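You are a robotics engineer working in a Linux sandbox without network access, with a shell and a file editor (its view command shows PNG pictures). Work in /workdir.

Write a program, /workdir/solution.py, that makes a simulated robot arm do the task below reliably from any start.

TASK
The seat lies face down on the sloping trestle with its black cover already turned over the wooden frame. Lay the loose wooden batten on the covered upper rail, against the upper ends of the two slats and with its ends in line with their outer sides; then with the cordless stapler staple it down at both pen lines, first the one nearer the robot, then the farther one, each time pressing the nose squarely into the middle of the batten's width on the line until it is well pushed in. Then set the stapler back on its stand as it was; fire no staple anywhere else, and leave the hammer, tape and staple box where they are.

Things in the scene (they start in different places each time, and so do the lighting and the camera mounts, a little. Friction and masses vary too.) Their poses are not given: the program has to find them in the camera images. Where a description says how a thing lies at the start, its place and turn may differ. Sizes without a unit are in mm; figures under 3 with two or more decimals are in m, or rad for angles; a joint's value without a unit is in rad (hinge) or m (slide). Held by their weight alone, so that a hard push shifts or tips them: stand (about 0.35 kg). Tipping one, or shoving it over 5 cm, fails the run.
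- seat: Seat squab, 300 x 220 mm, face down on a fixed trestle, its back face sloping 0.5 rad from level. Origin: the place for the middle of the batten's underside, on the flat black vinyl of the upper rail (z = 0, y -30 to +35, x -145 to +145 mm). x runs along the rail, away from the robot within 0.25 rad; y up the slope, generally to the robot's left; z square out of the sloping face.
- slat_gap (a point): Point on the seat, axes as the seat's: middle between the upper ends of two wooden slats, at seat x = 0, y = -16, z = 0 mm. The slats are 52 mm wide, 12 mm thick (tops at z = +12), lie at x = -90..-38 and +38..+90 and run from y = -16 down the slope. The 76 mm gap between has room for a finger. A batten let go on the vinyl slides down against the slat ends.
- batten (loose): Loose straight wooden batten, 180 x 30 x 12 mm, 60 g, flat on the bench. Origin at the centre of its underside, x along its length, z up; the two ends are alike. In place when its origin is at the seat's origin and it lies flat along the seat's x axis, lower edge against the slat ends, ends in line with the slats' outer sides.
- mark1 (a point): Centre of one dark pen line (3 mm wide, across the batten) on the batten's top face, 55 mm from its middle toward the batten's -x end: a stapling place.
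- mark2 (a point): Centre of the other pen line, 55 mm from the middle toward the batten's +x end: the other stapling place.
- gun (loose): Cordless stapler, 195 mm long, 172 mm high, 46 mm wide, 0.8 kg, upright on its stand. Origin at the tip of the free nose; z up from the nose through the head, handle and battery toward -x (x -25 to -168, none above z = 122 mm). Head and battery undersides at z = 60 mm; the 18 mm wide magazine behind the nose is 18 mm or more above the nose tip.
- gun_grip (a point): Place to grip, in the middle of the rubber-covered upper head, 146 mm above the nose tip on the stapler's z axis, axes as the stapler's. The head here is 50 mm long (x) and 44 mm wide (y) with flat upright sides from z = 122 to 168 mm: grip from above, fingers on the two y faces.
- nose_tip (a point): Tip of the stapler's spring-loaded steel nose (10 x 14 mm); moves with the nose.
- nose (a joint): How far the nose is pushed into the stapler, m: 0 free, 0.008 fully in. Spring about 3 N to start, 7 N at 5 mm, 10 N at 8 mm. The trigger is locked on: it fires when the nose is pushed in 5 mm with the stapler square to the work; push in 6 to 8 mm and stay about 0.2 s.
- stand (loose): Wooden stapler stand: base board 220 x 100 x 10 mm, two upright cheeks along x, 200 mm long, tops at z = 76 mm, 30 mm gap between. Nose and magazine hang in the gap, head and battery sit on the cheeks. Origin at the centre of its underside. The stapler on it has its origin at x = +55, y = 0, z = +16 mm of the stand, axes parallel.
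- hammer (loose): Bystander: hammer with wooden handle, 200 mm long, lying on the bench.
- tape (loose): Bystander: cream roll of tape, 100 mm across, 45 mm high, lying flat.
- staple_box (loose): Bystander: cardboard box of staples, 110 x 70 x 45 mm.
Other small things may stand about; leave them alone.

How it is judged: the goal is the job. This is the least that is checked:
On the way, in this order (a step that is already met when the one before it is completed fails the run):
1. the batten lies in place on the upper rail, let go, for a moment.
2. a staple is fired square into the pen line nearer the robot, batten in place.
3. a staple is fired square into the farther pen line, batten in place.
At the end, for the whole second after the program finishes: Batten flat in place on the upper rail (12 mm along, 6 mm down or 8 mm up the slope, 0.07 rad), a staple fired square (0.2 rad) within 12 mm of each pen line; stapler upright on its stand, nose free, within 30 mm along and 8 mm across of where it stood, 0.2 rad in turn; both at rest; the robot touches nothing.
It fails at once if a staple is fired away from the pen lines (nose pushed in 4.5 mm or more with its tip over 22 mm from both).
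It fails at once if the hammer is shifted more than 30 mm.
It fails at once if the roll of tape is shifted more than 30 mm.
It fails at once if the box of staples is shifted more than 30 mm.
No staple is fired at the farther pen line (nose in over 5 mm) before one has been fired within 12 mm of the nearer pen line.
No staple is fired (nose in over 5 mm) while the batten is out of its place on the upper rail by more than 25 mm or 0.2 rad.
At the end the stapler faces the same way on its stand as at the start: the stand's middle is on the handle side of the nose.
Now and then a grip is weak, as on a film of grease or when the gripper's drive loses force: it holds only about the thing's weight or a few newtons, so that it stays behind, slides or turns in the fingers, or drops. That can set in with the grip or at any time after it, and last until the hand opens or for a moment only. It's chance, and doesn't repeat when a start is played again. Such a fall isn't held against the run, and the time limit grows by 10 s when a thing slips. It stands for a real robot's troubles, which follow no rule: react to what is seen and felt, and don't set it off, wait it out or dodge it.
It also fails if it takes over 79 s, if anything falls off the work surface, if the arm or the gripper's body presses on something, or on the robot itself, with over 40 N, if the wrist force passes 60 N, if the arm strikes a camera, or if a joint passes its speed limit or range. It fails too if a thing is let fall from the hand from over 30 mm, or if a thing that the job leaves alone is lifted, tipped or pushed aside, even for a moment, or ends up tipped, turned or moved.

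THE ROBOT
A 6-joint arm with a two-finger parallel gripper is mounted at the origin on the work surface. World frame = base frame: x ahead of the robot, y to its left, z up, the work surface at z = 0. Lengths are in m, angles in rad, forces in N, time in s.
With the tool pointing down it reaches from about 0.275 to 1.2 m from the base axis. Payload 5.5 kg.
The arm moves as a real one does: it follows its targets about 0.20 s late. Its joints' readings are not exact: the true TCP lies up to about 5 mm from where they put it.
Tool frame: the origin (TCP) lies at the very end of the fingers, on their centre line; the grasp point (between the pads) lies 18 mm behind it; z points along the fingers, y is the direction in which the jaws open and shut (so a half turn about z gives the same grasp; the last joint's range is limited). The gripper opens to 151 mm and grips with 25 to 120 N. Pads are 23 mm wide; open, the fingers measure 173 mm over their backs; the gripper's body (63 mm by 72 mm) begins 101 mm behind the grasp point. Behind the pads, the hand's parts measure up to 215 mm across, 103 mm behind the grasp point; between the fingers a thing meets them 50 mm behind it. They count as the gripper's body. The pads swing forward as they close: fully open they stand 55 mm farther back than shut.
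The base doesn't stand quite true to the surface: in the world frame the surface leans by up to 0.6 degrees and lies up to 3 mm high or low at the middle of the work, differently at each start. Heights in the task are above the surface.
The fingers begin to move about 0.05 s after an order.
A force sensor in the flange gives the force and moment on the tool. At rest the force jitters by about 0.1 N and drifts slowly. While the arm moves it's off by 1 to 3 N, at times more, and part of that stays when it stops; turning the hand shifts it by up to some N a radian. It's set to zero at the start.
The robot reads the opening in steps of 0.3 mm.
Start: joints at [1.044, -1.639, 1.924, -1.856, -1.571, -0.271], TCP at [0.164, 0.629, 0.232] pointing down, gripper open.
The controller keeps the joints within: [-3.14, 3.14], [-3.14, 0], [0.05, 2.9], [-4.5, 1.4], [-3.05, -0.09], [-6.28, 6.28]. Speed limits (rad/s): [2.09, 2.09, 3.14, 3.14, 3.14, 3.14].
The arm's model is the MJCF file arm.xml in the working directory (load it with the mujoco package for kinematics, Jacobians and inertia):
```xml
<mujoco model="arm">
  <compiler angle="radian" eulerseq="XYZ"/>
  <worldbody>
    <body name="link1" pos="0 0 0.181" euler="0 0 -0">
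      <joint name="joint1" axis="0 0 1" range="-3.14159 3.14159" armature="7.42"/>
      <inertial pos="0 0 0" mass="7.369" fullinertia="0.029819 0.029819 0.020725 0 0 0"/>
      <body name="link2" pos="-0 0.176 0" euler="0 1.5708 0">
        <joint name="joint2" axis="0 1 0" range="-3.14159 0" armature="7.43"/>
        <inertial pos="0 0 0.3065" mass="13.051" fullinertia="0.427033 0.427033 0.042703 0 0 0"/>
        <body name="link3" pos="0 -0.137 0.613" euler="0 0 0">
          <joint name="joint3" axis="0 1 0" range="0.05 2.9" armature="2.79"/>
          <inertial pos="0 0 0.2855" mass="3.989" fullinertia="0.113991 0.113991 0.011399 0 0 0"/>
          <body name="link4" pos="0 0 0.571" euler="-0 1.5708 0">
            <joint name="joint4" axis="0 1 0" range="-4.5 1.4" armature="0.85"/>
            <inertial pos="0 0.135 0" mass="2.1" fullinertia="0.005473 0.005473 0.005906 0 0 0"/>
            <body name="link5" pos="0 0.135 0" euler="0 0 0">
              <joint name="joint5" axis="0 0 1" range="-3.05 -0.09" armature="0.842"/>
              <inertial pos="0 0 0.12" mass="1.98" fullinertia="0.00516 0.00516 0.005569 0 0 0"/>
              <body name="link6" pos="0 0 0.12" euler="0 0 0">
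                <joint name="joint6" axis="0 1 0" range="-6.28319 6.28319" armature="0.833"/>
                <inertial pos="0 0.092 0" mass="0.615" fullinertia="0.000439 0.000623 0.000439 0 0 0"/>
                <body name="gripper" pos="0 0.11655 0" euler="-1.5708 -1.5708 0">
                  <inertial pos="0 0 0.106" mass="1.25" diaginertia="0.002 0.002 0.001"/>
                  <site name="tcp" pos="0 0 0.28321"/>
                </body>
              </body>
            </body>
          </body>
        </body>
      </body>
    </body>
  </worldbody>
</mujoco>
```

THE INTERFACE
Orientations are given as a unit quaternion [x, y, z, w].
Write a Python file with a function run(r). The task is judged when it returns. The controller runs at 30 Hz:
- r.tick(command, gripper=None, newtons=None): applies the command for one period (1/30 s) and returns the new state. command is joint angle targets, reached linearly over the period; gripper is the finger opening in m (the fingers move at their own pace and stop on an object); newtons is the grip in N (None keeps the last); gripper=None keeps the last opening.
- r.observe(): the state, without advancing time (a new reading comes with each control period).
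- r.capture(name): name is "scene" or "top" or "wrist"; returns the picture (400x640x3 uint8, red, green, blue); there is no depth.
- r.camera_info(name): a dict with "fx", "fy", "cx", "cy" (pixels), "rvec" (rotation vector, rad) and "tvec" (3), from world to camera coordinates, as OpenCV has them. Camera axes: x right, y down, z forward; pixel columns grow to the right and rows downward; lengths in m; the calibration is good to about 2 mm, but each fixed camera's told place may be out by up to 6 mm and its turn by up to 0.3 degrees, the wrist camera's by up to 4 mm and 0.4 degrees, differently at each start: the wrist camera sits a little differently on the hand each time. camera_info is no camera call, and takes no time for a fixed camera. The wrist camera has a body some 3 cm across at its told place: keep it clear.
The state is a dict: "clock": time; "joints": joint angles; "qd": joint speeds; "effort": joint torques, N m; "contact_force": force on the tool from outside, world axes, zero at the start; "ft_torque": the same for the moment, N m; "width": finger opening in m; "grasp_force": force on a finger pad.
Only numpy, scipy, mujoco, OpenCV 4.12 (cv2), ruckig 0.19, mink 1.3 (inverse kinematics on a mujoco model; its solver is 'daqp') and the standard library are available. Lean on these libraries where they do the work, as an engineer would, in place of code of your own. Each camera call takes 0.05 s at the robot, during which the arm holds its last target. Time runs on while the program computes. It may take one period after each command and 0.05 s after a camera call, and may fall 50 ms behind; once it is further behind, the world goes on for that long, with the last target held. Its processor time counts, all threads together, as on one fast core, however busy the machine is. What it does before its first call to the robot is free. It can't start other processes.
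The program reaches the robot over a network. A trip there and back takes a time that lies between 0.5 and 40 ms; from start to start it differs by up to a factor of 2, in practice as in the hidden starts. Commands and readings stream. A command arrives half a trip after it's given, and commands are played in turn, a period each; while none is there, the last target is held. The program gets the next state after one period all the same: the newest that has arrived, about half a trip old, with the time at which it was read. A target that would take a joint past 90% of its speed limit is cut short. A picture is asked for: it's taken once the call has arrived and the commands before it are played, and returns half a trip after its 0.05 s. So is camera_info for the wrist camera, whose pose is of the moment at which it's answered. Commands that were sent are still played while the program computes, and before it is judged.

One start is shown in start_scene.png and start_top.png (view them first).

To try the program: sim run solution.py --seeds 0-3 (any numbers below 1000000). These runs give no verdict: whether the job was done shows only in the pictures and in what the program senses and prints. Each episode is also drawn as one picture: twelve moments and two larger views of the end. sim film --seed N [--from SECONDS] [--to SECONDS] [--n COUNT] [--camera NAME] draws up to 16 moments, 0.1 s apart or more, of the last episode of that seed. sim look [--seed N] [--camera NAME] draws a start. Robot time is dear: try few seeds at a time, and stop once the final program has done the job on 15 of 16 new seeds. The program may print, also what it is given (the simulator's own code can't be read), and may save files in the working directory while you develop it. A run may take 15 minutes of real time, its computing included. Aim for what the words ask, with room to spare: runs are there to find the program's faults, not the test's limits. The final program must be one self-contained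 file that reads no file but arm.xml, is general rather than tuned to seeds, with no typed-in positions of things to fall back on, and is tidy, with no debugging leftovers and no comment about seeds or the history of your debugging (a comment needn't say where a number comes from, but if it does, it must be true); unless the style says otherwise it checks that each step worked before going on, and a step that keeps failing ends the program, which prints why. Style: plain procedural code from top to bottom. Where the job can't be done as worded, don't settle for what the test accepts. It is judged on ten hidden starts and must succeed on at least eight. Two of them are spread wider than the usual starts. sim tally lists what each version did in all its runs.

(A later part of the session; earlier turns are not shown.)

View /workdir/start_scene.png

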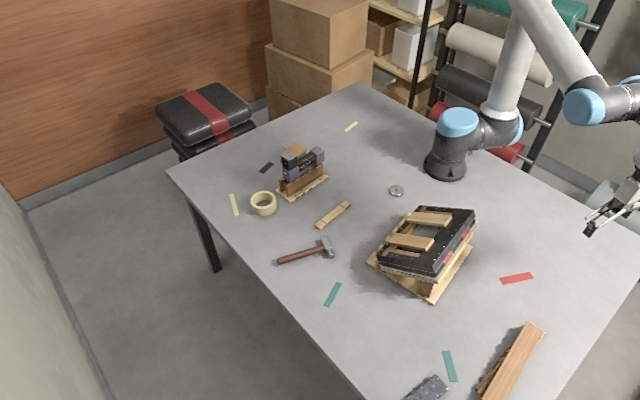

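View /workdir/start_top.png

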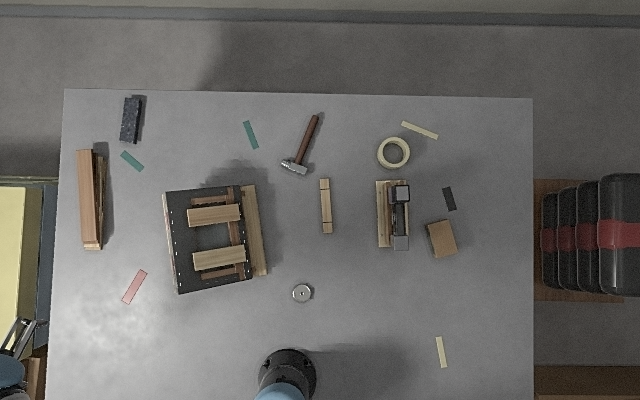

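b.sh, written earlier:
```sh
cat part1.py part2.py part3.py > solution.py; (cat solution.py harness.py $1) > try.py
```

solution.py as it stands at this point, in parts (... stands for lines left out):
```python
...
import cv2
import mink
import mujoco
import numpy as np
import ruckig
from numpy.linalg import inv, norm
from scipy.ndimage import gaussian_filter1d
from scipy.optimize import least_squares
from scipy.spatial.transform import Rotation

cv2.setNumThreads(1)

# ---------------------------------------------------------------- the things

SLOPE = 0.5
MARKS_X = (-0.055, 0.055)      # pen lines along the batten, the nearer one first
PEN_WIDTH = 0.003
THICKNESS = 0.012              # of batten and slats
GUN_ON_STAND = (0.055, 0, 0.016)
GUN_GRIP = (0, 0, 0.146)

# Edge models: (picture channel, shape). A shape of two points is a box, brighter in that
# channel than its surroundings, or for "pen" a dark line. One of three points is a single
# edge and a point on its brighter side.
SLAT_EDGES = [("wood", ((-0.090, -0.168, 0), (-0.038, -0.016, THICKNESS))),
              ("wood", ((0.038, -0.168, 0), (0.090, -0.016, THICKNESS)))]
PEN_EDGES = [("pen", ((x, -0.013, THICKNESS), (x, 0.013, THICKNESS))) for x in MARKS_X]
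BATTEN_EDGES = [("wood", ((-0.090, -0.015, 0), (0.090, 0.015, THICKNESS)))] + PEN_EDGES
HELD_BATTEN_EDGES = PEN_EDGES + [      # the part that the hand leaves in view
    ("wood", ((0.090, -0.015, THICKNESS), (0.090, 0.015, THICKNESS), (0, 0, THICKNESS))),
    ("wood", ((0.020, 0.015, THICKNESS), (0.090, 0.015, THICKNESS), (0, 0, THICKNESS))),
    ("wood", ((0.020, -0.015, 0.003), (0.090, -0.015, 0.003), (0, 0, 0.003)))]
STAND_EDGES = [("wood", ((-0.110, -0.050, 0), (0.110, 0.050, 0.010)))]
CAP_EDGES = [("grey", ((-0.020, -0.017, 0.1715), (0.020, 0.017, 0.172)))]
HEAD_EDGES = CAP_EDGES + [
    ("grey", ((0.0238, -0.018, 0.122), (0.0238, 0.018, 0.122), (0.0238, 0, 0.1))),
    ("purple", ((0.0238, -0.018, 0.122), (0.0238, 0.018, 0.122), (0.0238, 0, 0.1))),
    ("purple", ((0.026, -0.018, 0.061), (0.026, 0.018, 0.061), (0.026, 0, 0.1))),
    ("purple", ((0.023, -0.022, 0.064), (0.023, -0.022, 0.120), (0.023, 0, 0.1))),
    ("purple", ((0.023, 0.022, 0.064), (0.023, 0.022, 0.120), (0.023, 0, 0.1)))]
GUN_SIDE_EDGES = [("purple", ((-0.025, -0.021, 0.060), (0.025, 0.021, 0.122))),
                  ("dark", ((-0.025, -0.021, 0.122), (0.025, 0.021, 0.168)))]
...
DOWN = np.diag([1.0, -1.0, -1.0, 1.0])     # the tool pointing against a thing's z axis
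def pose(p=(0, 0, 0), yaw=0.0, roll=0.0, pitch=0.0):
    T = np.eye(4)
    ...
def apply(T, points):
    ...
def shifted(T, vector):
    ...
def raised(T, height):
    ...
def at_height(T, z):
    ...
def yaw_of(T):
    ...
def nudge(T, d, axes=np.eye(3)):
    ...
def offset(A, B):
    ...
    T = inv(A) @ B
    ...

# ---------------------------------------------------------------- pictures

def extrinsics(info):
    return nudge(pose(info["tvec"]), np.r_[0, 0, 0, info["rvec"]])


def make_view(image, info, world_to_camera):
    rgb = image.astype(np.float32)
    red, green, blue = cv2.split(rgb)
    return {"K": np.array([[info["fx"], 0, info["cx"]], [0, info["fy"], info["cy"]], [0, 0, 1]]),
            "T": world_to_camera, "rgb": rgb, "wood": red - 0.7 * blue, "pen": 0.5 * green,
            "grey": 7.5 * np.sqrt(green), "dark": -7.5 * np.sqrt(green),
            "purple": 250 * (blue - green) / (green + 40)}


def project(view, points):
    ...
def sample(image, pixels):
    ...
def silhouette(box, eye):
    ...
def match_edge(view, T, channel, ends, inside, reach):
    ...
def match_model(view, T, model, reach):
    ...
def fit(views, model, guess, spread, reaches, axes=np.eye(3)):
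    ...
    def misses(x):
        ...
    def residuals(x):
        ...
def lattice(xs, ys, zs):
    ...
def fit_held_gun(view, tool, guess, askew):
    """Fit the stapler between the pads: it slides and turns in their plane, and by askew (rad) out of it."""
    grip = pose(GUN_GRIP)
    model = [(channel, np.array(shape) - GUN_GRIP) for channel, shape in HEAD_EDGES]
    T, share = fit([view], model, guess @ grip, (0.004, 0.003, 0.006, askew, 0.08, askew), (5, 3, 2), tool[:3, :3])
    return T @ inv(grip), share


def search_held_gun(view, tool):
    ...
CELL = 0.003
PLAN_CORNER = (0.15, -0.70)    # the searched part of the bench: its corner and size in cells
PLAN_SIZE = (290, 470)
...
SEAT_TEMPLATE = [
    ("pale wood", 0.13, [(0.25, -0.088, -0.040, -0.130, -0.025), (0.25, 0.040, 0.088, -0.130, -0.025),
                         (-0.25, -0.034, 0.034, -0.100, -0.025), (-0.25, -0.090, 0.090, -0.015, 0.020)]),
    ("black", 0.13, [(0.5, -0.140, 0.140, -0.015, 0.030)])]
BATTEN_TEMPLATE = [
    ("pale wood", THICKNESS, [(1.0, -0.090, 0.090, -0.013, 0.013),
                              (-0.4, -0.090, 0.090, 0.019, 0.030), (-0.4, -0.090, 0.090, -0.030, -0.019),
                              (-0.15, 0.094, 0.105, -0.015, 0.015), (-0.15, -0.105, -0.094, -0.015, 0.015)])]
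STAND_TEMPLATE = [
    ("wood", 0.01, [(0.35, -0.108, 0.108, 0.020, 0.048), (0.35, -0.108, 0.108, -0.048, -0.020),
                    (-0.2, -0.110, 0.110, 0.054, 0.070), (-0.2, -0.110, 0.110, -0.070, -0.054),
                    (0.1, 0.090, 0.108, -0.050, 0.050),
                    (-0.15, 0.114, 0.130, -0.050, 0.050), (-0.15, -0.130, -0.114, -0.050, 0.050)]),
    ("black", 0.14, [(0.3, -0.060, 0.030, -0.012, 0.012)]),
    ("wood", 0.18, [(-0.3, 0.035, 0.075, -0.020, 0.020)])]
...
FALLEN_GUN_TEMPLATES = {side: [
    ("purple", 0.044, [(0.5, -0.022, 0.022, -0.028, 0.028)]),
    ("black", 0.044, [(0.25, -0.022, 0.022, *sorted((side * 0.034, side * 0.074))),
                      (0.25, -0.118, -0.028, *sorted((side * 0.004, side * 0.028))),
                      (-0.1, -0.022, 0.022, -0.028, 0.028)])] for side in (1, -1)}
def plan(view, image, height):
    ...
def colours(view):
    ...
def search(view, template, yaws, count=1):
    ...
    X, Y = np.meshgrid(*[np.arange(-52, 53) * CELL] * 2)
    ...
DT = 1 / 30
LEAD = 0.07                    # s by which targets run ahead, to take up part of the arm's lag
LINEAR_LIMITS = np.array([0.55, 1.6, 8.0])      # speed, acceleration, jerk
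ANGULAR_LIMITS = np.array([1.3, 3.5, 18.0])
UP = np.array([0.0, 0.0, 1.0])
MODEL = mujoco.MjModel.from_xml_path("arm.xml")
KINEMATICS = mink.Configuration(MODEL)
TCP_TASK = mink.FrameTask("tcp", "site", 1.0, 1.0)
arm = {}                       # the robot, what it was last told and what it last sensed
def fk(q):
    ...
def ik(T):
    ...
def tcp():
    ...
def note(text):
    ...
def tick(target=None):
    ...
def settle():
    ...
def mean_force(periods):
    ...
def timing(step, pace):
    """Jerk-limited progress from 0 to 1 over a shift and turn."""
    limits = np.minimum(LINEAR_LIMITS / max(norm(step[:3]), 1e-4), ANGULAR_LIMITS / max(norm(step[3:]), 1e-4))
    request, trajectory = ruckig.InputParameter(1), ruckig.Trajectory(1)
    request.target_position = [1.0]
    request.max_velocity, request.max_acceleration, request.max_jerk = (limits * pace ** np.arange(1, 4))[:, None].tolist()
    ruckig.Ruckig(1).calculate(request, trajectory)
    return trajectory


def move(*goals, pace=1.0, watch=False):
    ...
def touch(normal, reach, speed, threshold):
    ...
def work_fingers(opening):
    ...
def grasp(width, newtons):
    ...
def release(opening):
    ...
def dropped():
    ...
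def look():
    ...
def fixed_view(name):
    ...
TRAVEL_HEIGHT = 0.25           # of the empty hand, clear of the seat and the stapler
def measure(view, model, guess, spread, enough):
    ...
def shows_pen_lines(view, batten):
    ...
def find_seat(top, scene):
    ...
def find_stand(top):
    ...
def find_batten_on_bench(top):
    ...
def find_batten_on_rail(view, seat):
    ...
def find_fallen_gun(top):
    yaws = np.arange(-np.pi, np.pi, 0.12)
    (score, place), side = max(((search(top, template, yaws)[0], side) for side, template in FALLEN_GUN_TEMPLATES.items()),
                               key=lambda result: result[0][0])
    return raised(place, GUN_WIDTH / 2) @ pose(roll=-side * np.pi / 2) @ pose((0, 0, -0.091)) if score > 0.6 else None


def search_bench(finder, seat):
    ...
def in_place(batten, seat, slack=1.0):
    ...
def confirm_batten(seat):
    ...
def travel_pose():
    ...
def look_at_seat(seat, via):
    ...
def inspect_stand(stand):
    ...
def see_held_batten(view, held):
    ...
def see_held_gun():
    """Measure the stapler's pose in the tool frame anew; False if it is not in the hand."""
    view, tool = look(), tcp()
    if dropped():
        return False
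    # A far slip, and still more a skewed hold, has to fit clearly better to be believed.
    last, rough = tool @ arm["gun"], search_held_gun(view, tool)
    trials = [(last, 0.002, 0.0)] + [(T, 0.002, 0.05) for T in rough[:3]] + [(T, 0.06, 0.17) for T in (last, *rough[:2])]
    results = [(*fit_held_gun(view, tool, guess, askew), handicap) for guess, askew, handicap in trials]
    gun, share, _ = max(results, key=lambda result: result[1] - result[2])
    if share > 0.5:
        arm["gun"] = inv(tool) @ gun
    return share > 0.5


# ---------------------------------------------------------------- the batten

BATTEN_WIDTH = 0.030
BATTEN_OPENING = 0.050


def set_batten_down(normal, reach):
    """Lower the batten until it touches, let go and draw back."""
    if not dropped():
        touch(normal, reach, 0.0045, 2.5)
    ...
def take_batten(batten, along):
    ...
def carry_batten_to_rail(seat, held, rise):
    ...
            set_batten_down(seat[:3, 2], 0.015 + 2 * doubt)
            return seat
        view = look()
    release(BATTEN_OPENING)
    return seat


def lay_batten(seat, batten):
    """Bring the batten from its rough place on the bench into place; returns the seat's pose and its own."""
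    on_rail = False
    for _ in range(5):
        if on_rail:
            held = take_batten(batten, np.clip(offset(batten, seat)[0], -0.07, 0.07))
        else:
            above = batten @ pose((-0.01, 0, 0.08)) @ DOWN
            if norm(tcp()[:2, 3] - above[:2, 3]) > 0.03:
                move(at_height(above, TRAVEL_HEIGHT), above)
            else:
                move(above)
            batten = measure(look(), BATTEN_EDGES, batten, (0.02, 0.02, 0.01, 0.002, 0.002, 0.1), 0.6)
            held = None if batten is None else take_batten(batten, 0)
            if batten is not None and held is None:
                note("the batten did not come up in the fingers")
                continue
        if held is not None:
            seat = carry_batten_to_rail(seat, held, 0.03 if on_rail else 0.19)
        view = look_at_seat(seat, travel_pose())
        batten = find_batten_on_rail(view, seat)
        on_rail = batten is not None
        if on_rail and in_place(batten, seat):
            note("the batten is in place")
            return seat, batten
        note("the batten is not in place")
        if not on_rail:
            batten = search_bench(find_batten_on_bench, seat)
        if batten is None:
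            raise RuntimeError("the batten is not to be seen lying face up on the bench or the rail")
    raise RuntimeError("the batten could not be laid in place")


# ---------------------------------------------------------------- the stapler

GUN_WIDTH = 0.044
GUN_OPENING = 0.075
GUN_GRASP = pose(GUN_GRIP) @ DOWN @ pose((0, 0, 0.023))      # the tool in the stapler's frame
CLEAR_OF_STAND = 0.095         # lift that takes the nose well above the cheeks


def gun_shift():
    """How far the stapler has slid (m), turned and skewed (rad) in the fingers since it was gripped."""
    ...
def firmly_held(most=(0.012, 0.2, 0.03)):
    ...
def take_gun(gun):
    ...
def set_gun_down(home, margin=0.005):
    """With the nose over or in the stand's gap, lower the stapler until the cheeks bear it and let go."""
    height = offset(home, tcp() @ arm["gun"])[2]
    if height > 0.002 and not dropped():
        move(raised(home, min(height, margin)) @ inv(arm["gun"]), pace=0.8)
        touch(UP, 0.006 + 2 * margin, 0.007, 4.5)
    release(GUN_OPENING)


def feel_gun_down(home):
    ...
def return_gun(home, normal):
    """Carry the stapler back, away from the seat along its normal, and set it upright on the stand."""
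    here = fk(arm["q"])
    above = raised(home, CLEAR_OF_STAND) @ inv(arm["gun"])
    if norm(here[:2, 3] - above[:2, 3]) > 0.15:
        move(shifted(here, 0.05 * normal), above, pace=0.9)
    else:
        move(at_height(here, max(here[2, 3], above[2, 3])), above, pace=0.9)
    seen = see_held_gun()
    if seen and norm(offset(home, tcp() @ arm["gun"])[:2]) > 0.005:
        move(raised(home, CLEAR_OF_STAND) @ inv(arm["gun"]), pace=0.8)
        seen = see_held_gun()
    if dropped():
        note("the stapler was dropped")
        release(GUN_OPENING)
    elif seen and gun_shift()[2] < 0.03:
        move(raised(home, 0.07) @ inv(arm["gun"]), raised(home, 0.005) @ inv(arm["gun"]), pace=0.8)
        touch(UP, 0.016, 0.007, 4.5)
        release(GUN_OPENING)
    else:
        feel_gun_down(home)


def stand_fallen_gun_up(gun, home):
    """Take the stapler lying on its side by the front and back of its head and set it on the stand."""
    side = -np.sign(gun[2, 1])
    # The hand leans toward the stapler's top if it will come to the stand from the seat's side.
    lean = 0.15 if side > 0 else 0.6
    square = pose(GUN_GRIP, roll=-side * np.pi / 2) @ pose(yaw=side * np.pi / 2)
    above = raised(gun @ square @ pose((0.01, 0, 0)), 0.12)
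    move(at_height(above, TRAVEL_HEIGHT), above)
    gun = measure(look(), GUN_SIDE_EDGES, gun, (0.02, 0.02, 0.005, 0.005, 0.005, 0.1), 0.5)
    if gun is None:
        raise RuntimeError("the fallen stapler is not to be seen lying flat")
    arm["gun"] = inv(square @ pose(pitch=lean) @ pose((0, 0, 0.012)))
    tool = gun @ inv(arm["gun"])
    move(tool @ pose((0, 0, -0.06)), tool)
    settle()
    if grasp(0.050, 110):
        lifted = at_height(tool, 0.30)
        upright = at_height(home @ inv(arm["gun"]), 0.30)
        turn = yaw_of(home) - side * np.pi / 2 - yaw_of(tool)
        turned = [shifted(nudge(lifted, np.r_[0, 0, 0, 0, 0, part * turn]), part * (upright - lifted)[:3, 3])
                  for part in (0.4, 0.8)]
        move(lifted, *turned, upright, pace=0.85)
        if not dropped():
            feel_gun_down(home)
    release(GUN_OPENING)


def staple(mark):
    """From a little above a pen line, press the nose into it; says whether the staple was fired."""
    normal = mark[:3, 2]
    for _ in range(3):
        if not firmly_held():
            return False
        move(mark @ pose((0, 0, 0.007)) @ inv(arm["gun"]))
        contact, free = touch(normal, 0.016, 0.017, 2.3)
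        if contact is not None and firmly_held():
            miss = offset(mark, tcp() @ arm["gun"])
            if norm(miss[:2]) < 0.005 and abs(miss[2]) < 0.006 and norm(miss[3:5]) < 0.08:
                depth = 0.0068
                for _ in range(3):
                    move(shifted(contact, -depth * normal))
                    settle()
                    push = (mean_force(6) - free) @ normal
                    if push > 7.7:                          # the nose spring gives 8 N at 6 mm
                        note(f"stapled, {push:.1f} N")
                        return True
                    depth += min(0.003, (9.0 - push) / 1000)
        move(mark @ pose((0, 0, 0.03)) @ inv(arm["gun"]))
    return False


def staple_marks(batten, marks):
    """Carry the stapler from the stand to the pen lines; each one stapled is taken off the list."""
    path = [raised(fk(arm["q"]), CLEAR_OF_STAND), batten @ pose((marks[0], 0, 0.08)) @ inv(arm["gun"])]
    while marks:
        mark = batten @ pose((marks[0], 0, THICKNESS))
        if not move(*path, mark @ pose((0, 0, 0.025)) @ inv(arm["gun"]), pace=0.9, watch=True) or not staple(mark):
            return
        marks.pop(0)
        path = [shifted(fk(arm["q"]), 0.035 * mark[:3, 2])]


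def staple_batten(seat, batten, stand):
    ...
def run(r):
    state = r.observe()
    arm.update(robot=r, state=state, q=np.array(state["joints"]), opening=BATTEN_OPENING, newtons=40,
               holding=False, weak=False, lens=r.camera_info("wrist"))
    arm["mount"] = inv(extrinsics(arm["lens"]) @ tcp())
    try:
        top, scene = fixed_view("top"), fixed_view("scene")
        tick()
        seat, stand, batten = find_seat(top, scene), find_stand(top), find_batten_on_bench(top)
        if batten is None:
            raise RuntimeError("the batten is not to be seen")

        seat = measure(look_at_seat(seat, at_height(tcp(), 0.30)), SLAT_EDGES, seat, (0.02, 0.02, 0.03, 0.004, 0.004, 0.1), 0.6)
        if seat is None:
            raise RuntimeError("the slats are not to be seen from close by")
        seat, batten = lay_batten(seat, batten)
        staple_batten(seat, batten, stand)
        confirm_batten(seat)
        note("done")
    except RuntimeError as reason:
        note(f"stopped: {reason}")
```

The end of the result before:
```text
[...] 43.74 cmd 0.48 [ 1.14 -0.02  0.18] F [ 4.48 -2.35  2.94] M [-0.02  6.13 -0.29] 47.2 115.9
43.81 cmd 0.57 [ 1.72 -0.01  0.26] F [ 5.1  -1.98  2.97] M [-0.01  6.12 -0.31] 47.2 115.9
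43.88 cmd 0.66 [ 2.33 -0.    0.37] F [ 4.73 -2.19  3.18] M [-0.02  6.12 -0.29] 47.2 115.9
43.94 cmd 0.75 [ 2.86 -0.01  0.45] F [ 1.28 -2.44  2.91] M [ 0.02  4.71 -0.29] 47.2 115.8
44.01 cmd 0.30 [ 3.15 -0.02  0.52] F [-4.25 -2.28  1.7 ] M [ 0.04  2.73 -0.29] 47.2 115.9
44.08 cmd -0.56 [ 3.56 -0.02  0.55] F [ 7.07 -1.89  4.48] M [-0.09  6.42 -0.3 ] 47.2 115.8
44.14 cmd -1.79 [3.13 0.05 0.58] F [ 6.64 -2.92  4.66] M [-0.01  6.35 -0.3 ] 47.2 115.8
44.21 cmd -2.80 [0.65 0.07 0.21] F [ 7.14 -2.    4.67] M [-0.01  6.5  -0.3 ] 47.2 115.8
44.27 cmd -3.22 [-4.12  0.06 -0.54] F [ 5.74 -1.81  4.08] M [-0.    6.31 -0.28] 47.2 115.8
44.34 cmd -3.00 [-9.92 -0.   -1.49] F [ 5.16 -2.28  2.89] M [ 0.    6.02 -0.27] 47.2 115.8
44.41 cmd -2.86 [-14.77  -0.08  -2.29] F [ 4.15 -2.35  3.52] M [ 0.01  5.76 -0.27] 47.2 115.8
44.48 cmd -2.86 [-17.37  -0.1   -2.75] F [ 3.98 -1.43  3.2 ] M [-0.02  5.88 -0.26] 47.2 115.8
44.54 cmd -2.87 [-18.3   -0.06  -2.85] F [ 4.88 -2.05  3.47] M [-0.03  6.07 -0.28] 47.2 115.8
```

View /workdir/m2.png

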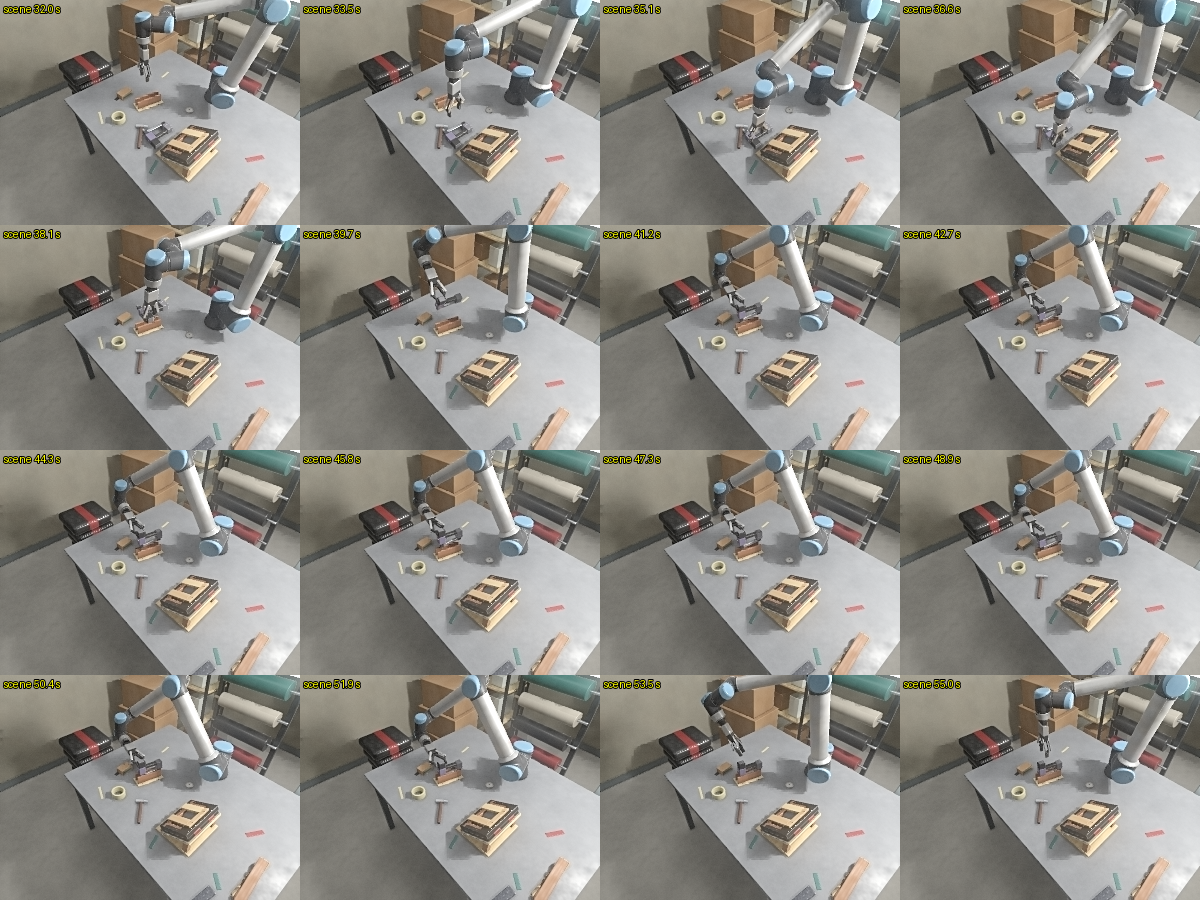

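```bash
cd /workdir; python - <<'E'
def rep(a,b):
    global s
    assert a in s,a
    s=s.replace(a,b)
s=open('part1.py').read()
rep("PEN_WIDTH = 0.003\n","PEN_WIDTH = 0.003\nBATTEN_WIDTH = 0.030\n")
rep("GUN_ON_STAND =","GUN_WIDTH = 0.044              # of the head, across\nGUN_HEAD_LENGTH = 0.050\nGUN_ON_STAND =")
rep('''    T, share = fit([view], model, guess @ grip, (0.004, 0.003, 0.006, askew, 0.08, askew), (5, 3, 2), tool[:3, :3])''','''    spread = (0.004, 0.003, 0.006, askew, 0.08, askew)
    T, share = fit([view], model, guess @ grip, spread, (5, 3, 2), tool[:3, :3])''')
rep('''def make_view(image, info, world_to_camera):
''','''def make_view(image, info, world_to_camera):
    """A picture with its camera and the channels in which edges are looked for."""
''')
open('part1.py','w').write(s)
s=open('part3.py').read()
rep("BATTEN_WIDTH = 0.030\n","");rep("GUN_WIDTH = 0.044\n","");rep("grasp(0.050, 110)","grasp(GUN_HEAD_LENGTH, 110)")
rep('''    request.max_velocity, request.max_acceleration, request.max_jerk = (limits * pace ** np.arange(1, 4))[:, None].tolist()''','''    limits *= pace ** np.arange(1, 4)
    request.max_velocity, request.max_acceleration, request.max_jerk = limits[:, None].tolist()''')
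rep('''    (score, place), side = max(((search(top, template, yaws)[0], side) for side, template in FALLEN_GUN_TEMPLATES.items()),
                               key=lambda result: result[0][0])
    return raised(place, GUN_WIDTH / 2) @ pose(roll=-side * np.pi / 2) @ pose((0, 0, -0.091)) if score > 0.6 else None
''','''    results = [(*search(top, template, yaws)[0], side) for side, template in FALLEN_GUN_TEMPLATES.items()]
    score, place, side = max(results, key=lambda result: result[0])
    if score < 0.6:
        return None
    return raised(place, GUN_WIDTH / 2) @ pose(roll=-side * np.pi / 2) @ pose((0, 0, -0.091))
''')
rep('''    trials = [(last, 0.002, 0.0)] + [(T, 0.002, 0.05) for T in rough[:3]] + [(T, 0.06, 0.17) for T in (last, *rough[:2])]
''','''    trials = ([(last, 0.002, 0.0)] + [(T, 0.002, 0.05) for T in rough[:3]]
              + [(T, 0.06, 0.17) for T in (last, *rough[:2])])
''')
a=s.index("def lay_batten"); b=s.index("# ---------------------------------------------------------------- the stapler")
s=s[:a]+'''def take_batten_from_bench(batten):
    """Measure the batten from close by and take it, trying again if it stays behind."""
    move(at_height(batten @ DOWN, TRAVEL_HEIGHT), batten @ pose((-0.01, 0, 0.08)) @ DOWN)
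    for _ in range(3):
        batten = measure(look(), BATTEN_EDGES, batten, (0.02, 0.02, 0.01, 0.002, 0.002, 0.1), 0.6)
        if batten is None:
            return None
        held = take_batten(batten, 0)
        if held is not None:
            return held
        note("the batten did not come up firmly")
        move(batten @ pose((-0.01, 0, 0.08)) @ DOWN)
    raise RuntimeError("the batten cannot be lifted")


def lay_batten(seat, batten):
    """Bring the batten from its rough place on the bench into place; returns the seat's pose and its own."""
    on_rail = False
    for _ in range(4):
        if on_rail:
            held = take_batten(batten, np.clip(offset(batten, seat)[0], -0.07, 0.07))
        else:
            held = take_batten_from_bench(batten)
        if held is not None:
            seat = carry_batten_to_rail(seat, held, 0.03 if on_rail else 0.19)
        batten = find_batten_on_rail(look_at_seat(seat, travel_pose()), seat)
        on_rail = batten is not None
        if on_rail and in_place(batten, seat):
            note("the batten is in place")
            return seat, batten
        note("the batten is not in place")
        if not on_rail:
            batten = search_bench(find_batten_on_bench, seat)
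        if batten is None:
            raise RuntimeError("the batten is not to be seen lying face up on the bench or the rail")
    raise RuntimeError("the batten could not be laid in place")


'''+s[b:]
rep('''        if not move(*path, mark @ pose((0, 0, 0.025)) @ inv(arm["gun"]), pace=0.9, watch=True) or not staple(mark):
            return
''','''        hover = mark @ pose((0, 0, 0.025)) @ inv(arm["gun"])
        if not (move(*path, hover, pace=0.9, watch=True) and staple(mark)):
            note("the stapler needs a new grip")
            return
''')
rep('''        seat = measure(look_at_seat(seat, at_height(tcp(), 0.30)), SLAT_EDGES, seat, (0.02, 0.02, 0.03, 0.004, 0.004, 0.1), 0.6)
''','''        view = look_at_seat(seat, at_height(tcp(), 0.30))
        seat = measure(view, SLAT_EDGES, seat, (0.02, 0.02, 0.03, 0.004, 0.004, 0.1), 0.6)
''')
rep('''                        note(f"stapled, {push:.1f} N")''','''                        note(f"stapled {1000 * norm(miss[:2]):.1f} mm from the mark with {push:.1f} N, "
                             f"the stapler turned {gun_shift()[1]:.2f} rad in the fingers")''')
rep('''        move(raised(home, 0.07) @ inv(arm["gun"]), raised(home, 0.005) @ inv(arm["gun"]), pace=0.8)
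        touch(UP, 0.016, 0.007, 4.5)
        release(GUN_OPENING)
''','''        move(raised(home, 0.07) @ inv(arm["gun"]), raised(home, 0.005) @ inv(arm["gun"]), pace=0.8)
        set_gun_down(home)
''')
rep('''    height = offset(home, tcp() @ arm["gun"])[2]
    if height > 0.002 and not dropped():
        move(raised(home, min(height, margin)) @ inv(arm["gun"]), pace=0.8)
''','''    height = offset(home, tcp() @ arm["gun"])[2]
    if height > 0.002 and not dropped():
        move(raised(home, min(height, margin)) @ inv(arm["gun"]), pace=0.8)
''')
open('part3.py','w').write(s)
E
sh b.sh; awk 'length>115{print FILENAME": "FNR": "length}' solution.py; wc -l solution.py; sed -n '/finding the things/,$p' solution.py; sim film --seed 20 --from 63.8 --to 66 --n 8 --camera wrist; cp pics/$(ls -t pics | head -1) m2.png
```

View /workdir/m2.png

```text
884 solution.py
# ---------------------------------------------------------------- finding the things

TRAVEL_HEIGHT = 0.25           # of the empty hand, clear of the seat and the stapler


def measure(view, model, guess, spread, enough):
    """Fit a thing known to a centimetre or two, from several starts if need be; None if unseen."""
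    for dx, dy in ((0, 0), (0, 1), (0, -1), (1, 0), (-1, 0), (1, 1), (1, -1), (-1, 1), (-1, -1)):
        T, share = fit([view], model, guess @ pose((0.015 * dx, 0.015 * dy, 0)), spread, (14, 7, 3, 2))
        if share > enough:
            return T
    return None


def shows_pen_lines(view, batten):
    return match_model(view, batten, PEN_EDGES, 1.5)[3].mean() > 0.45


def find_seat(top, scene):
    (score, seat), = search(top, SEAT_TEMPLATE, np.arange(-0.4, 0.41, 0.05))
    seat = raised(seat, SEAT_TEMPLATE[0][1]) @ pose(roll=SLOPE)
    spread = (0.02, 0.02, 0.03, 0.003, 0.003, 0.1)
    seat, share = fit([top], SLAT_EDGES, seat, spread, (5, 3, 2))
    if score < 0.55 or share < 0.6:
        raise RuntimeError("the seat is not to be seen")
    return fit([top, scene], SLAT_EDGES, seat, spread, (6, 4, 2))[0]


def find_stand(top):
    (score, stand), = search(top, STAND_TEMPLATE, np.arange(-1.2, 1.21, 0.06))
    if score < 0.45:
        raise RuntimeError("the stapler's stand is not to be seen")
    return stand


def find_batten_on_bench(top):
    for score, guess in search(top, BATTEN_TEMPLATE, np.arange(-np.pi / 2, np.pi / 2, 0.07), count=8):
        batten, share = fit([top], BATTEN_EDGES, guess, (0.005, 0.005, 0.003, 0.003, 0.003, 0.05), (3, 2))
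        if share > 0.6 and shows_pen_lines(top, batten):
            return batten
    return None


def find_batten_on_rail(view, seat):
    starts = sorted(lattice(np.arange(-0.06, 0.061, 0.02), (0, 0.015), (0, -0.15, 0.15)), key=norm)
    for x, y, yaw in starts:
        batten, share = fit([view], BATTEN_EDGES, seat @ pose((x, y, 0), yaw),
                            (0.01, 0.01, 0.002, 0.003, 0.003, 0.1), (12, 5, 2), seat[:3, :3])
        if share > 0.65 and shows_pen_lines(view, batten):
            return batten
    return None


def find_fallen_gun(top):
    yaws = np.arange(-np.pi, np.pi, 0.12)
    results = [(*search(top, template, yaws)[0], side) for side, template in FALLEN_GUN_TEMPLATES.items()]
    score, place, side = max(results, key=lambda result: result[0])
    if score < 0.6:
        return None
    return raised(place, GUN_WIDTH / 2) @ pose(roll=-side * np.pi / 2) @ pose((0, 0, -0.091))


def search_bench(finder, seat):
    """Look for a lost thing from above, if need be with the arm out of the way beyond the seat."""
    found = finder(fixed_view("top"))
    if found is None:
        move(pose(seat[:3, 3] + (0, 0.1, 0.13)) @ DOWN)
        settle()
        found = finder(fixed_view("top"))
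    return found


def in_place(batten, seat, slack=1.0):
    return np.all(np.abs(offset(seat, batten)) < slack * np.array([0.005, 0.004, 0.005, 0.1, 0.05, 0.03]))


def confirm_batten(seat):
    """Make sure from above that the batten still lies against the slats."""
    top = fixed_view("top")
    seat = fit([top], SLAT_EDGES, seat, (0.02, 0.02, 0.005, 0.002, 0.002, 0.02), (5, 3, 2))[0]
    batten, share = fit([top], BATTEN_EDGES, seat, (0.01, 0.005, 0.001, 0.002, 0.002, 0.05), (4, 2), seat[:3, :3])
    if share < 0.5 or not in_place(batten, seat, slack=1.5):
        raise RuntimeError("the batten is no longer in place")


def travel_pose():
    """The present pose, raised to the travelling height if it is lower."""
    here = fk(arm["q"])
    return at_height(here, max(here[2, 3], TRAVEL_HEIGHT))


def look_at_seat(seat, via):
    move(via, seat @ pose((-0.03, -0.005, 0.10)) @ DOWN)
    return look()


def inspect_stand(stand):
    """Look down at the stand; returns its pose and that of the stapler on it, or None for that."""
    arm["opening"] = GUN_OPENING
    move(travel_pose(), stand @ pose((0.025, 0, TRAVEL_HEIGHT)) @ DOWN)
    view = look()
    stand = measure(view, STAND_EDGES, stand, (0.02, 0.02, 0.006, 0.002, 0.002, 0.1), 0.55)
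    if stand is None:
        raise RuntimeError("the stand is not to be seen from close by")
    gun = measure(view, CAP_EDGES, stand @ pose(GUN_ON_STAND), (0.015, 0.006, 0.002, 0.001, 0.001, 0.005), 0.7)
    return stand, gun


def see_held_batten(view, held):
    """The batten's pose in the tool frame, or None if it is not about where it was."""
    tool = tcp()
    batten, share = fit([view], HELD_BATTEN_EDGES, tool @ held, (0.003, 0.004, 0.003, 0.001, 0.03, 0.008),
                        (10, 5, 2.5), tool[:3, :3])
    return inv(tool) @ batten if share > 0.5 and not dropped() else None


def see_held_gun():
    """Measure the stapler's pose in the tool frame anew; False if it is not in the hand."""
    view, tool = look(), tcp()
    if dropped():
        return False
    # A far slip, and still more a skewed hold, has to fit clearly better to be believed.
    last, rough = tool @ arm["gun"], search_held_gun(view, tool)
    trials = ([(last, 0.002, 0.0)] + [(T, 0.002, 0.05) for T in rough[:3]]
              + [(T, 0.06, 0.17) for T in (last, *rough[:2])])
    results = [(*fit_held_gun(view, tool, guess, askew), handicap) for guess, askew, handicap in trials]
    gun, share, _ = max(results, key=lambda result: result[1] - result[2])
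    if share > 0.5:
        arm["gun"] = inv(tool) @ gun
    return share > 0.5


# ---------------------------------------------------------------- the batten

BATTEN_OPENING = 0.050


def set_batten_down(normal, reach):
    """Lower the batten until it touches, let go and draw back."""
    if not dropped():
        touch(normal, reach, 0.0045, 2.5)
    release(BATTEN_OPENING)
    move(shifted(fk(arm["q"]), 0.03 * normal))


def take_batten(batten, along):
    """Grip the batten across its width and lift it a little; returns its pose in the tool frame."""
    normal = batten[:3, 2]
    tool = batten @ pose((along, 0, 0)) @ DOWN
    move(shifted(tool, 0.03 * normal), shifted(tool, 0.001 * normal))
    contact, _ = touch(normal, 0.02, 0.003, 2.5)
    if contact is None:
        move(shifted(tool, 0.03 * normal))
        return None
    move(shifted(contact, 0.0055 * normal), pace=1.5)       # the pads swing forward as they close
    if not grasp(BATTEN_WIDTH, 40):
        release(BATTEN_OPENING)
        move(shifted(tool, 0.03 * normal))
        return None
    expected = inv(tcp()) @ batten
    move(shifted(fk(arm["q"]), 0.008 * normal), watch=True)
    held = see_held_batten(look(), expected)
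    if held is None or arm["weak"] or abs(held[2, 3] - expected[2, 3]) > 0.006:
        set_batten_down(normal, 0.015)
        return None
    # The pads centre the batten, so what the camera sees off centre is the error of its mount.
    arm["mount"] = shifted(arm["mount"], (0, -held[1, 3], 0))
    return shifted(expected, (held[0, 3] - expected[0, 3], -expected[1, 3], 0))


def carry_batten_to_rail(seat, held, rise):
    """Carry the batten to the rail and lay it just above the slat ends; returns the seat's pose, refined."""
    lifted = fk(arm["q"])
    hover = raised(seat @ DOWN, 0.045)
    if not move(raised(lifted, rise), raised(hover, 0.02), hover, watch=True):
        settle()
        if norm(tcp()[:2, 3] - lifted[:2, 3]) < 0.02 and not dropped():
            move(raised(lifted, 0.008), pace=0.6)
            set_batten_down(UP, 0.025)
            return seat
        move(raised(hover, 0.02), hover, pace=1.0 if dropped() else 0.6)
    view = look()
    seat = fit([view], SLAT_EDGES, seat, (0.003, 0.004, 0.002, 0.002, 0.002, 0.01), (6, 3, 2))[0]
    while not dropped():
        seen = see_held_batten(view, held)
        doubt = 0.02                                # how much lower than thought the batten may hang
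        if seen is not None:
            change = offset(held, seen)
            doubt = abs(change[2]) + 0.09 * abs(change[4]) + (0.005 if arm["weak"] else 0)
            held = held @ pose((change[0], 0, 0))
        tool = seat @ pose((0, 0.002, 0.003 + doubt)) @ inv(held)
        along = offset(seat, tool)[0]
        tool = shifted(tool, (np.clip(along, -0.022, 0.022) - along) * seat[:3, 0])     # finger in the slat gap
        if move(tool, pace=0.5 if arm["weak"] else 0.8, watch=not arm["weak"]):
            set_batten_down(seat[:3, 2], 0.015 + 2 * doubt)
            return seat
        view = look()
    release(BATTEN_OPENING)
    return seat


def take_batten_from_bench(batten):
    """Measure the batten from close by and take it, trying again if it stays behind."""
    move(at_height(batten @ DOWN, TRAVEL_HEIGHT), batten @ pose((-0.01, 0, 0.08)) @ DOWN)
    for _ in range(3):
        batten = measure(look(), BATTEN_EDGES, batten, (0.02, 0.02, 0.01, 0.002, 0.002, 0.1), 0.6)
        if batten is None:
            return None
        held = take_batten(batten, 0)
        if held is not None:
            return held
        note("the batten did not come up firmly")
        move(batten @ pose((-0.01, 0, 0.08)) @ DOWN)
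    raise RuntimeError("the batten cannot be lifted")


def lay_batten(seat, batten):
    """Bring the batten from its rough place on the bench into place; returns the seat's pose and its own."""
    on_rail = False
    for _ in range(4):
        if on_rail:
            held = take_batten(batten, np.clip(offset(batten, seat)[0], -0.07, 0.07))
        else:
            held = take_batten_from_bench(batten)
        if held is not None:
            seat = carry_batten_to_rail(seat, held, 0.03 if on_rail else 0.19)
        batten = find_batten_on_rail(look_at_seat(seat, travel_pose()), seat)
        on_rail = batten is not None
        if on_rail and in_place(batten, seat):
            note("the batten is in place")
            return seat, batten
        note("the batten is not in place")
        if not on_rail:
            batten = search_bench(find_batten_on_bench, seat)
        if batten is None:
            raise RuntimeError("the batten is not to be seen lying face up on the bench or the rail")
    raise RuntimeError("the batten could not be laid in place")


# ---------------------------------------------------------------- the stapler

GUN_OPENING = 0.075
GUN_GRASP = pose(GUN_GRIP) @ DOWN @ pose((0, 0, 0.023))      # the tool in the stapler's frame
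CLEAR_OF_STAND = 0.095         # lift that takes the nose well above the cheeks


def gun_shift():
    """How far the stapler has slid (m), turned and skewed (rad) in the fingers since it was gripped."""
    change = offset(inv(GUN_GRASP) @ pose(GUN_GRIP), arm["gun"] @ pose(GUN_GRIP))
    return np.array([norm(change[[0, 2]]), abs(change[4]), norm(change[[3, 5]])])


def firmly_held(most=(0.012, 0.2, 0.03)):
    return see_held_gun() and not arm["weak"] and np.all(gun_shift() < most)


def take_gun(gun):
    """Grip the stapler's head and lift it a little; says whether it came up firmly."""
    tool = gun @ GUN_GRASP
    move(raised(tool, 0.06), tool)
    settle()
    arm["gun"] = inv(GUN_GRASP)
    if not grasp(GUN_WIDTH, 100):
        return False
    move(raised(tool, 0.012), watch=True)
    return firmly_held(most=(0.005, 0.037, 0.03))


def set_gun_down(home, margin=0.005):
    """With the nose over or in the stand's gap, lower the stapler until the cheeks bear it and let go."""
    height = offset(home, tcp() @ arm["gun"])[2]
    if height > 0.002 and not dropped():
        move(raised(home, min(height, margin)) @ inv(arm["gun"]), pace=0.8)
        touch(UP, 0.006 + 2 * margin, 0.007, 4.5)
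    release(GUN_OPENING)


def feel_gun_down(home):
    """Set down a stapler whose lean in the fingers is in doubt, feeling for the gap with its nose."""
    for lean in (0, 0.06, -0.06, 0.12, -0.12):
        leaning = home @ pose(GUN_GRIP, roll=lean) @ inv(pose(GUN_GRIP))
        start = raised(leaning, 0.068) @ inv(arm["gun"])
        move(start)
        if touch(UP, 0.036, 0.009, 2.3)[0] is None or dropped():
            set_gun_down(leaning, margin=0.011)
            return
        move(start)
    raise RuntimeError("the stapler's nose does not find the gap in the stand")


def return_gun(home, normal):
    """Carry the stapler back, away from the seat along its normal, and set it upright on the stand."""
    here = fk(arm["q"])
    above = raised(home, CLEAR_OF_STAND) @ inv(arm["gun"])
    if norm(here[:2, 3] - above[:2, 3]) > 0.15:
        move(shifted(here, 0.05 * normal), above, pace=0.9)
    else:
        move(at_height(here, max(here[2, 3], above[2, 3])), above, pace=0.9)
    seen = see_held_gun()
    if seen and norm(offset(home, tcp() @ arm["gun"])[:2]) > 0.005:
        move(raised(home, CLEAR_OF_STAND) @ inv(arm["gun"]), pace=0.8)
        seen = see_held_gun()
    if dropped():
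        note("the stapler was dropped")
        release(GUN_OPENING)
    elif seen and gun_shift()[2] < 0.03:
        move(raised(home, 0.07) @ inv(arm["gun"]), raised(home, 0.005) @ inv(arm["gun"]), pace=0.8)
        set_gun_down(home)
    else:
        feel_gun_down(home)


def stand_fallen_gun_up(gun, home):
    """Take the stapler lying on its side by the front and back of its head and set it on the stand."""
    side = -np.sign(gun[2, 1])
    # The hand leans toward the stapler's top if it will come to the stand from the seat's side.
    lean = 0.15 if side > 0 else 0.6
    square = pose(GUN_GRIP, roll=-side * np.pi / 2) @ pose(yaw=side * np.pi / 2)
    above = raised(gun @ square @ pose((0.01, 0, 0)), 0.12)
    move(at_height(above, TRAVEL_HEIGHT), above)
    gun = measure(look(), GUN_SIDE_EDGES, gun, (0.02, 0.02, 0.005, 0.005, 0.005, 0.1), 0.5)
    if gun is None:
        raise RuntimeError("the fallen stapler is not to be seen lying flat")
    arm["gun"] = inv(square @ pose(pitch=lean) @ pose((0, 0, 0.012)))
    tool = gun @ inv(arm["gun"])
    move(tool @ pose((0, 0, -0.06)), tool)
    settle()
    if grasp(GUN_HEAD_LENGTH, 110):
        lifted = at_height(tool, 0.30)
        upright = at_height(home @ inv(arm["gun"]), 0.30)
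        turn = yaw_of(home) - side * np.pi / 2 - yaw_of(tool)
        turned = [shifted(nudge(lifted, np.r_[0, 0, 0, 0, 0, part * turn]), part * (upright - lifted)[:3, 3])
                  for part in (0.4, 0.8)]
        move(lifted, *turned, upright, pace=0.85)
        if not dropped():
            feel_gun_down(home)
    release(GUN_OPENING)


def staple(mark):
    """From a little above a pen line, press the nose into it; says whether the staple was fired."""
    normal = mark[:3, 2]
    for _ in range(3):
        if not firmly_held():
            return False
        move(mark @ pose((0, 0, 0.007)) @ inv(arm["gun"]))
        contact, free = touch(normal, 0.016, 0.017, 2.3)
        if contact is not None and firmly_held():
            miss = offset(mark, tcp() @ arm["gun"])
            if norm(miss[:2]) < 0.005 and abs(miss[2]) < 0.006 and norm(miss[3:5]) < 0.08:
                depth = 0.0068
                for _ in range(3):
                    move(shifted(contact, -depth * normal))
                    settle()
                    push = (mean_force(6) - free) @ normal
                    if push > 7.7:                          # the nose spring gives 8 N at 6 mm
                        note(f"stapled {1000 * norm(miss[:2]):.1f} mm from the mark with {push:.1f} N, "
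                             f"the stapler turned {gun_shift()[1]:.2f} rad in the fingers")
                        return True
                    depth += min(0.003, (9.0 - push) / 1000)
        move(mark @ pose((0, 0, 0.03)) @ inv(arm["gun"]))
    return False


def staple_marks(batten, marks):
    """Carry the stapler from the stand to the pen lines; each one stapled is taken off the list."""
    path = [raised(fk(arm["q"]), CLEAR_OF_STAND), batten @ pose((marks[0], 0, 0.08)) @ inv(arm["gun"])]
    while marks:
        mark = batten @ pose((marks[0], 0, THICKNESS))
        hover = mark @ pose((0, 0, 0.025)) @ inv(arm["gun"])
        if not (move(*path, hover, pace=0.9, watch=True) and staple(mark)):
            note("the stapler needs a new grip")
            return
        marks.pop(0)
        path = [shifted(fk(arm["q"]), 0.035 * mark[:3, 2])]


def staple_batten(seat, batten, stand):
    """Staple both pen lines and leave the stapler on its stand, gripping it anew after any slip."""
    marks = list(MARKS_X)
    has_fallen = False
    for _ in range(7):
        stand, gun = inspect_stand(stand)
        home = stand @ pose(GUN_ON_STAND)
        if gun is None:
            gun = search_bench(find_fallen_gun, seat)
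            if gun is None:
                raise RuntimeError("the stapler is neither upright on its stand nor on its side on the bench")
            note("the stapler lies on the bench")
            stand_fallen_gun_up(gun, home)
            has_fallen = True
            continue
        error = offset(home, gun)
        if not marks and abs(error[0]) < 0.012 and abs(error[1]) < 0.004:
            return
        if has_fallen:
            confirm_batten(seat)
        if take_gun(gun):
            if marks:
                staple_marks(batten, marks)
            return_gun(home, seat[:3, 2])
        else:
            note("the stapler did not come up firmly")
            set_gun_down(home)
    raise RuntimeError("the stapler keeps slipping or missing its place")


# ---------------------------------------------------------------- the job

def run(r):
    state = r.observe()
    arm.update(robot=r, state=state, q=np.array(state["joints"]), opening=BATTEN_OPENING, newtons=40,
               holding=False, weak=False, lens=r.camera_info("wrist"))
    arm["mount"] = inv(extrinsics(arm["lens"]) @ tcp())
    try:
        top, scene = fixed_view("top"), fixed_view("scene")
        tick()
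        seat, stand, batten = find_seat(top, scene), find_stand(top), find_batten_on_bench(top)
        if batten is None:
            raise RuntimeError("the batten is not to be seen")

        view = look_at_seat(seat, at_height(tcp(), 0.30))
        seat = measure(view, SLAT_EDGES, seat, (0.02, 0.02, 0.03, 0.004, 0.004, 0.1), 0.6)
        if seat is None:
            raise RuntimeError("the slats are not to be seen from close by")
        seat, batten = lay_batten(seat, batten)
        staple_batten(seat, batten, stand)
        confirm_batten(seat)
        note("done")
    except RuntimeError as reason:
        note(f"stopped: {reason}")
picture: /workdir/pics/part_4_20.png
```

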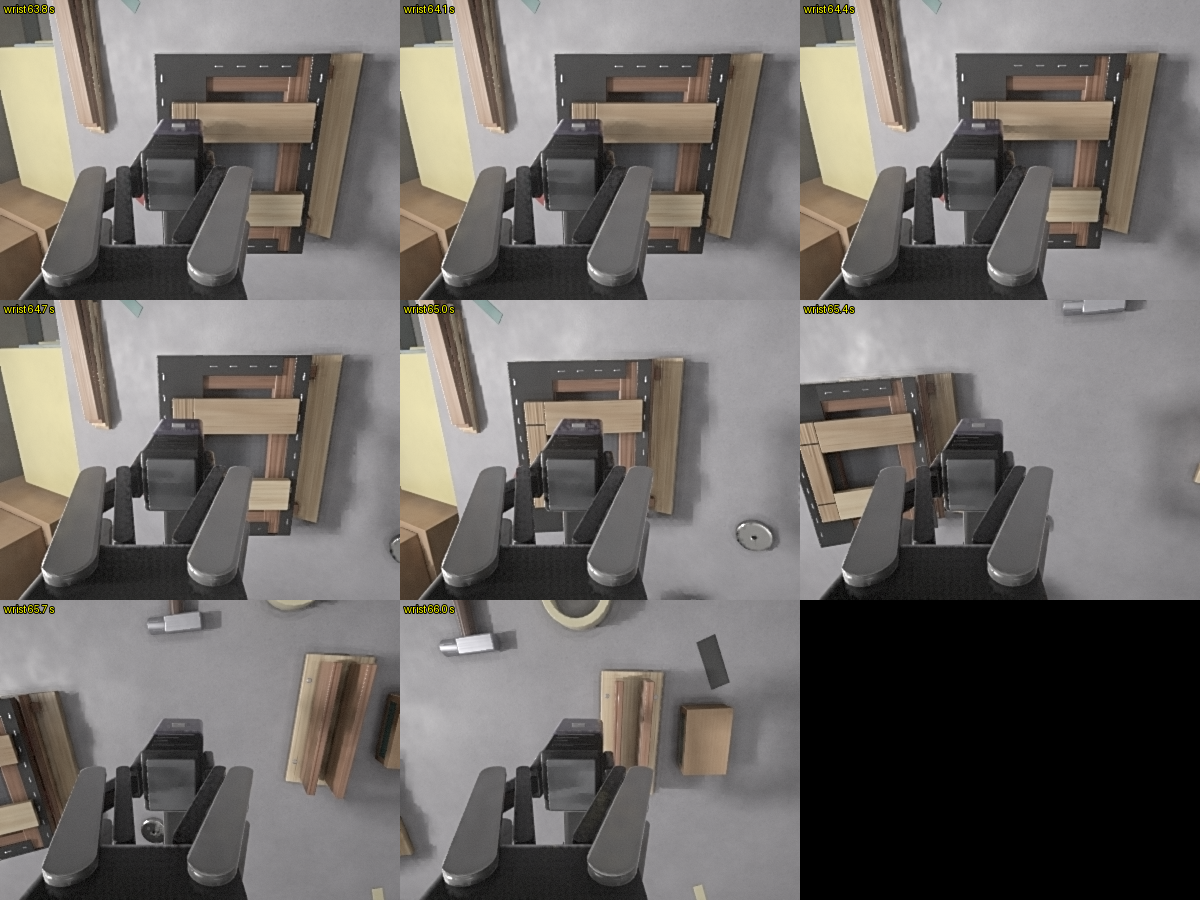

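```bash
cd /workdir; sed -i 's/for score, guess in search(top, BATTEN/for _, guess in search(top, BATTEN/' part3.py; sh b.sh; sim run solution.py --seeds 100-107 | tee r1.txt | grep -v "printed"
```

```text
seed 100: ran (1.67 s, 0.15 s of it while the program computed)
  peaks (forces smoothed over 0.04 s; joint_speed as a share of its limit): {'wrist_N': 0.25, 'joint_speed': 0.0}
      0.2 s  stopped: the seat is not to be seen
seed 101: ran (41.78 s, 1.92 s of it while the program computed)
  peaks (forces smoothed over 0.04 s; joint_speed as a share of its limit): {'wrist_N': 18.68, 'joint_speed': 0.6}
     17.3 s  the batten is in place
     28.4 s  stapled 0.7 mm from the mark with 8.3 N, the stapler turned 0.00 rad in the fingers
     33.6 s  stapled 0.8 mm from the mark with 8.2 N, the stapler turned 0.02 rad in the fingers
     40.4 s  done
seed 102: ran (39.54 s, 1.97 s of it while the program computed)
  peaks (forces smoothed over 0.04 s; joint_speed as a share of its limit): {'wrist_N': 14.73, 'joint_speed': 0.68}
     15.9 s  the batten is in place
     26.5 s  stapled 2.0 mm from the mark with 8.7 N, the stapler turned 0.00 rad in the fingers
     31.2 s  stapled 0.6 mm from the mark with 8.5 N, the stapler turned 0.01 rad in the fingers
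     38.2 s  done
seed 103: ran (39.92 s, 1.92 s of it while the program computed)
  peaks (forces smoothed over 0.04 s; joint_speed as a share of its limit): {'wrist_N': 16.81, 'joint_speed': 0.74}
     17.0 s  the batten is in place
     27.3 s  stapled 0.6 mm from the mark with 8.0 N, the stapler turned 0.01 rad in the fingers
     31.7 s  stapled 0.4 mm from the mark with 8.2 N, the stapler turned 0.01 rad in the fingers
     38.5 s  done
seed 104: ran (40.83 s, 1.86 s of it while the program computed)
  peaks (forces smoothed over 0.04 s; joint_speed as a share of its limit): {'wrist_N': 14.95, 'joint_speed': 0.66}
     17.1 s  the batten is in place
     27.7 s  stapled 0.8 mm from the mark with 9.0 N, the stapler turned 0.02 rad in the fingers
     32.6 s  stapled 0.7 mm from the mark with 8.5 N, the stapler turned 0.01 rad in the fingers
     39.5 s  done
seed 105: ran (39.93 s, 2.0 s of it while the program computed)
  peaks (forces smoothed over 0.04 s; joint_speed as a share of its limit): {'wrist_N': 15.27, 'joint_speed': 0.7}
     16.7 s  the batten is in place
     27.1 s  stapled 0.8 mm from the mark with 8.6 N, the stapler turned 0.00 rad in the fingers
     31.7 s  stapled 2.2 mm from the mark with 8.6 N, the stapler turned 0.02 rad in the fingers
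     38.5 s  done
seed 106: ran (39.46 s, 1.84 s of it while the program computed)
  peaks (forces smoothed over 0.04 s; joint_speed as a share of its limit): {'wrist_N': 17.57, 'joint_speed': 0.64}
     16.7 s  the batten is in place
     27.1 s  stapled 0.6 mm from the mark with 8.5 N, the stapler turned 0.01 rad in the fingers
     31.5 s  stapled 0.8 mm from the mark with 8.2 N, the stapler turned 0.01 rad in the fingers
     38.1 s  done
seed 107: ran (45.1 s, 1.91 s of it while the program computed)
  peaks (forces smoothed over 0.04 s; joint_speed as a share of its limit): {'wrist_N': 11.65, 'joint_speed': 0.69}
      8.6 s  the grip gives way
     11.8 s  the batten did not come up firmly
     22.7 s  the batten is in place
     32.8 s  stapled 0.6 mm from the mark with 8.0 N, the stapler turned 0.03 rad in the fingers
     37.1 s  stapled 0.6 mm from the mark with 8.1 N, the stapler turned 0.04 rad in the fingers
     43.7 s  done
seed 100 drawn, picture: /workdir/pics/film_66_100.png
seed 101 drawn, picture: /workdir/pics/film_66_101.png
seed 102 drawn, picture: /workdir/pics/film_66_102.png
seed 103 drawn, picture: /workdir/pics/film_66_103.png
seed 104 drawn, picture: /workdir/pics/film_66_104.png
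seed 105 drawn, picture: /workdir/pics/film_66_105.png
seed 106 drawn, picture: /workdir/pics/film_66_106.png
seed 107 drawn, picture: /workdir/pics/film_66_107.png
8 run
```

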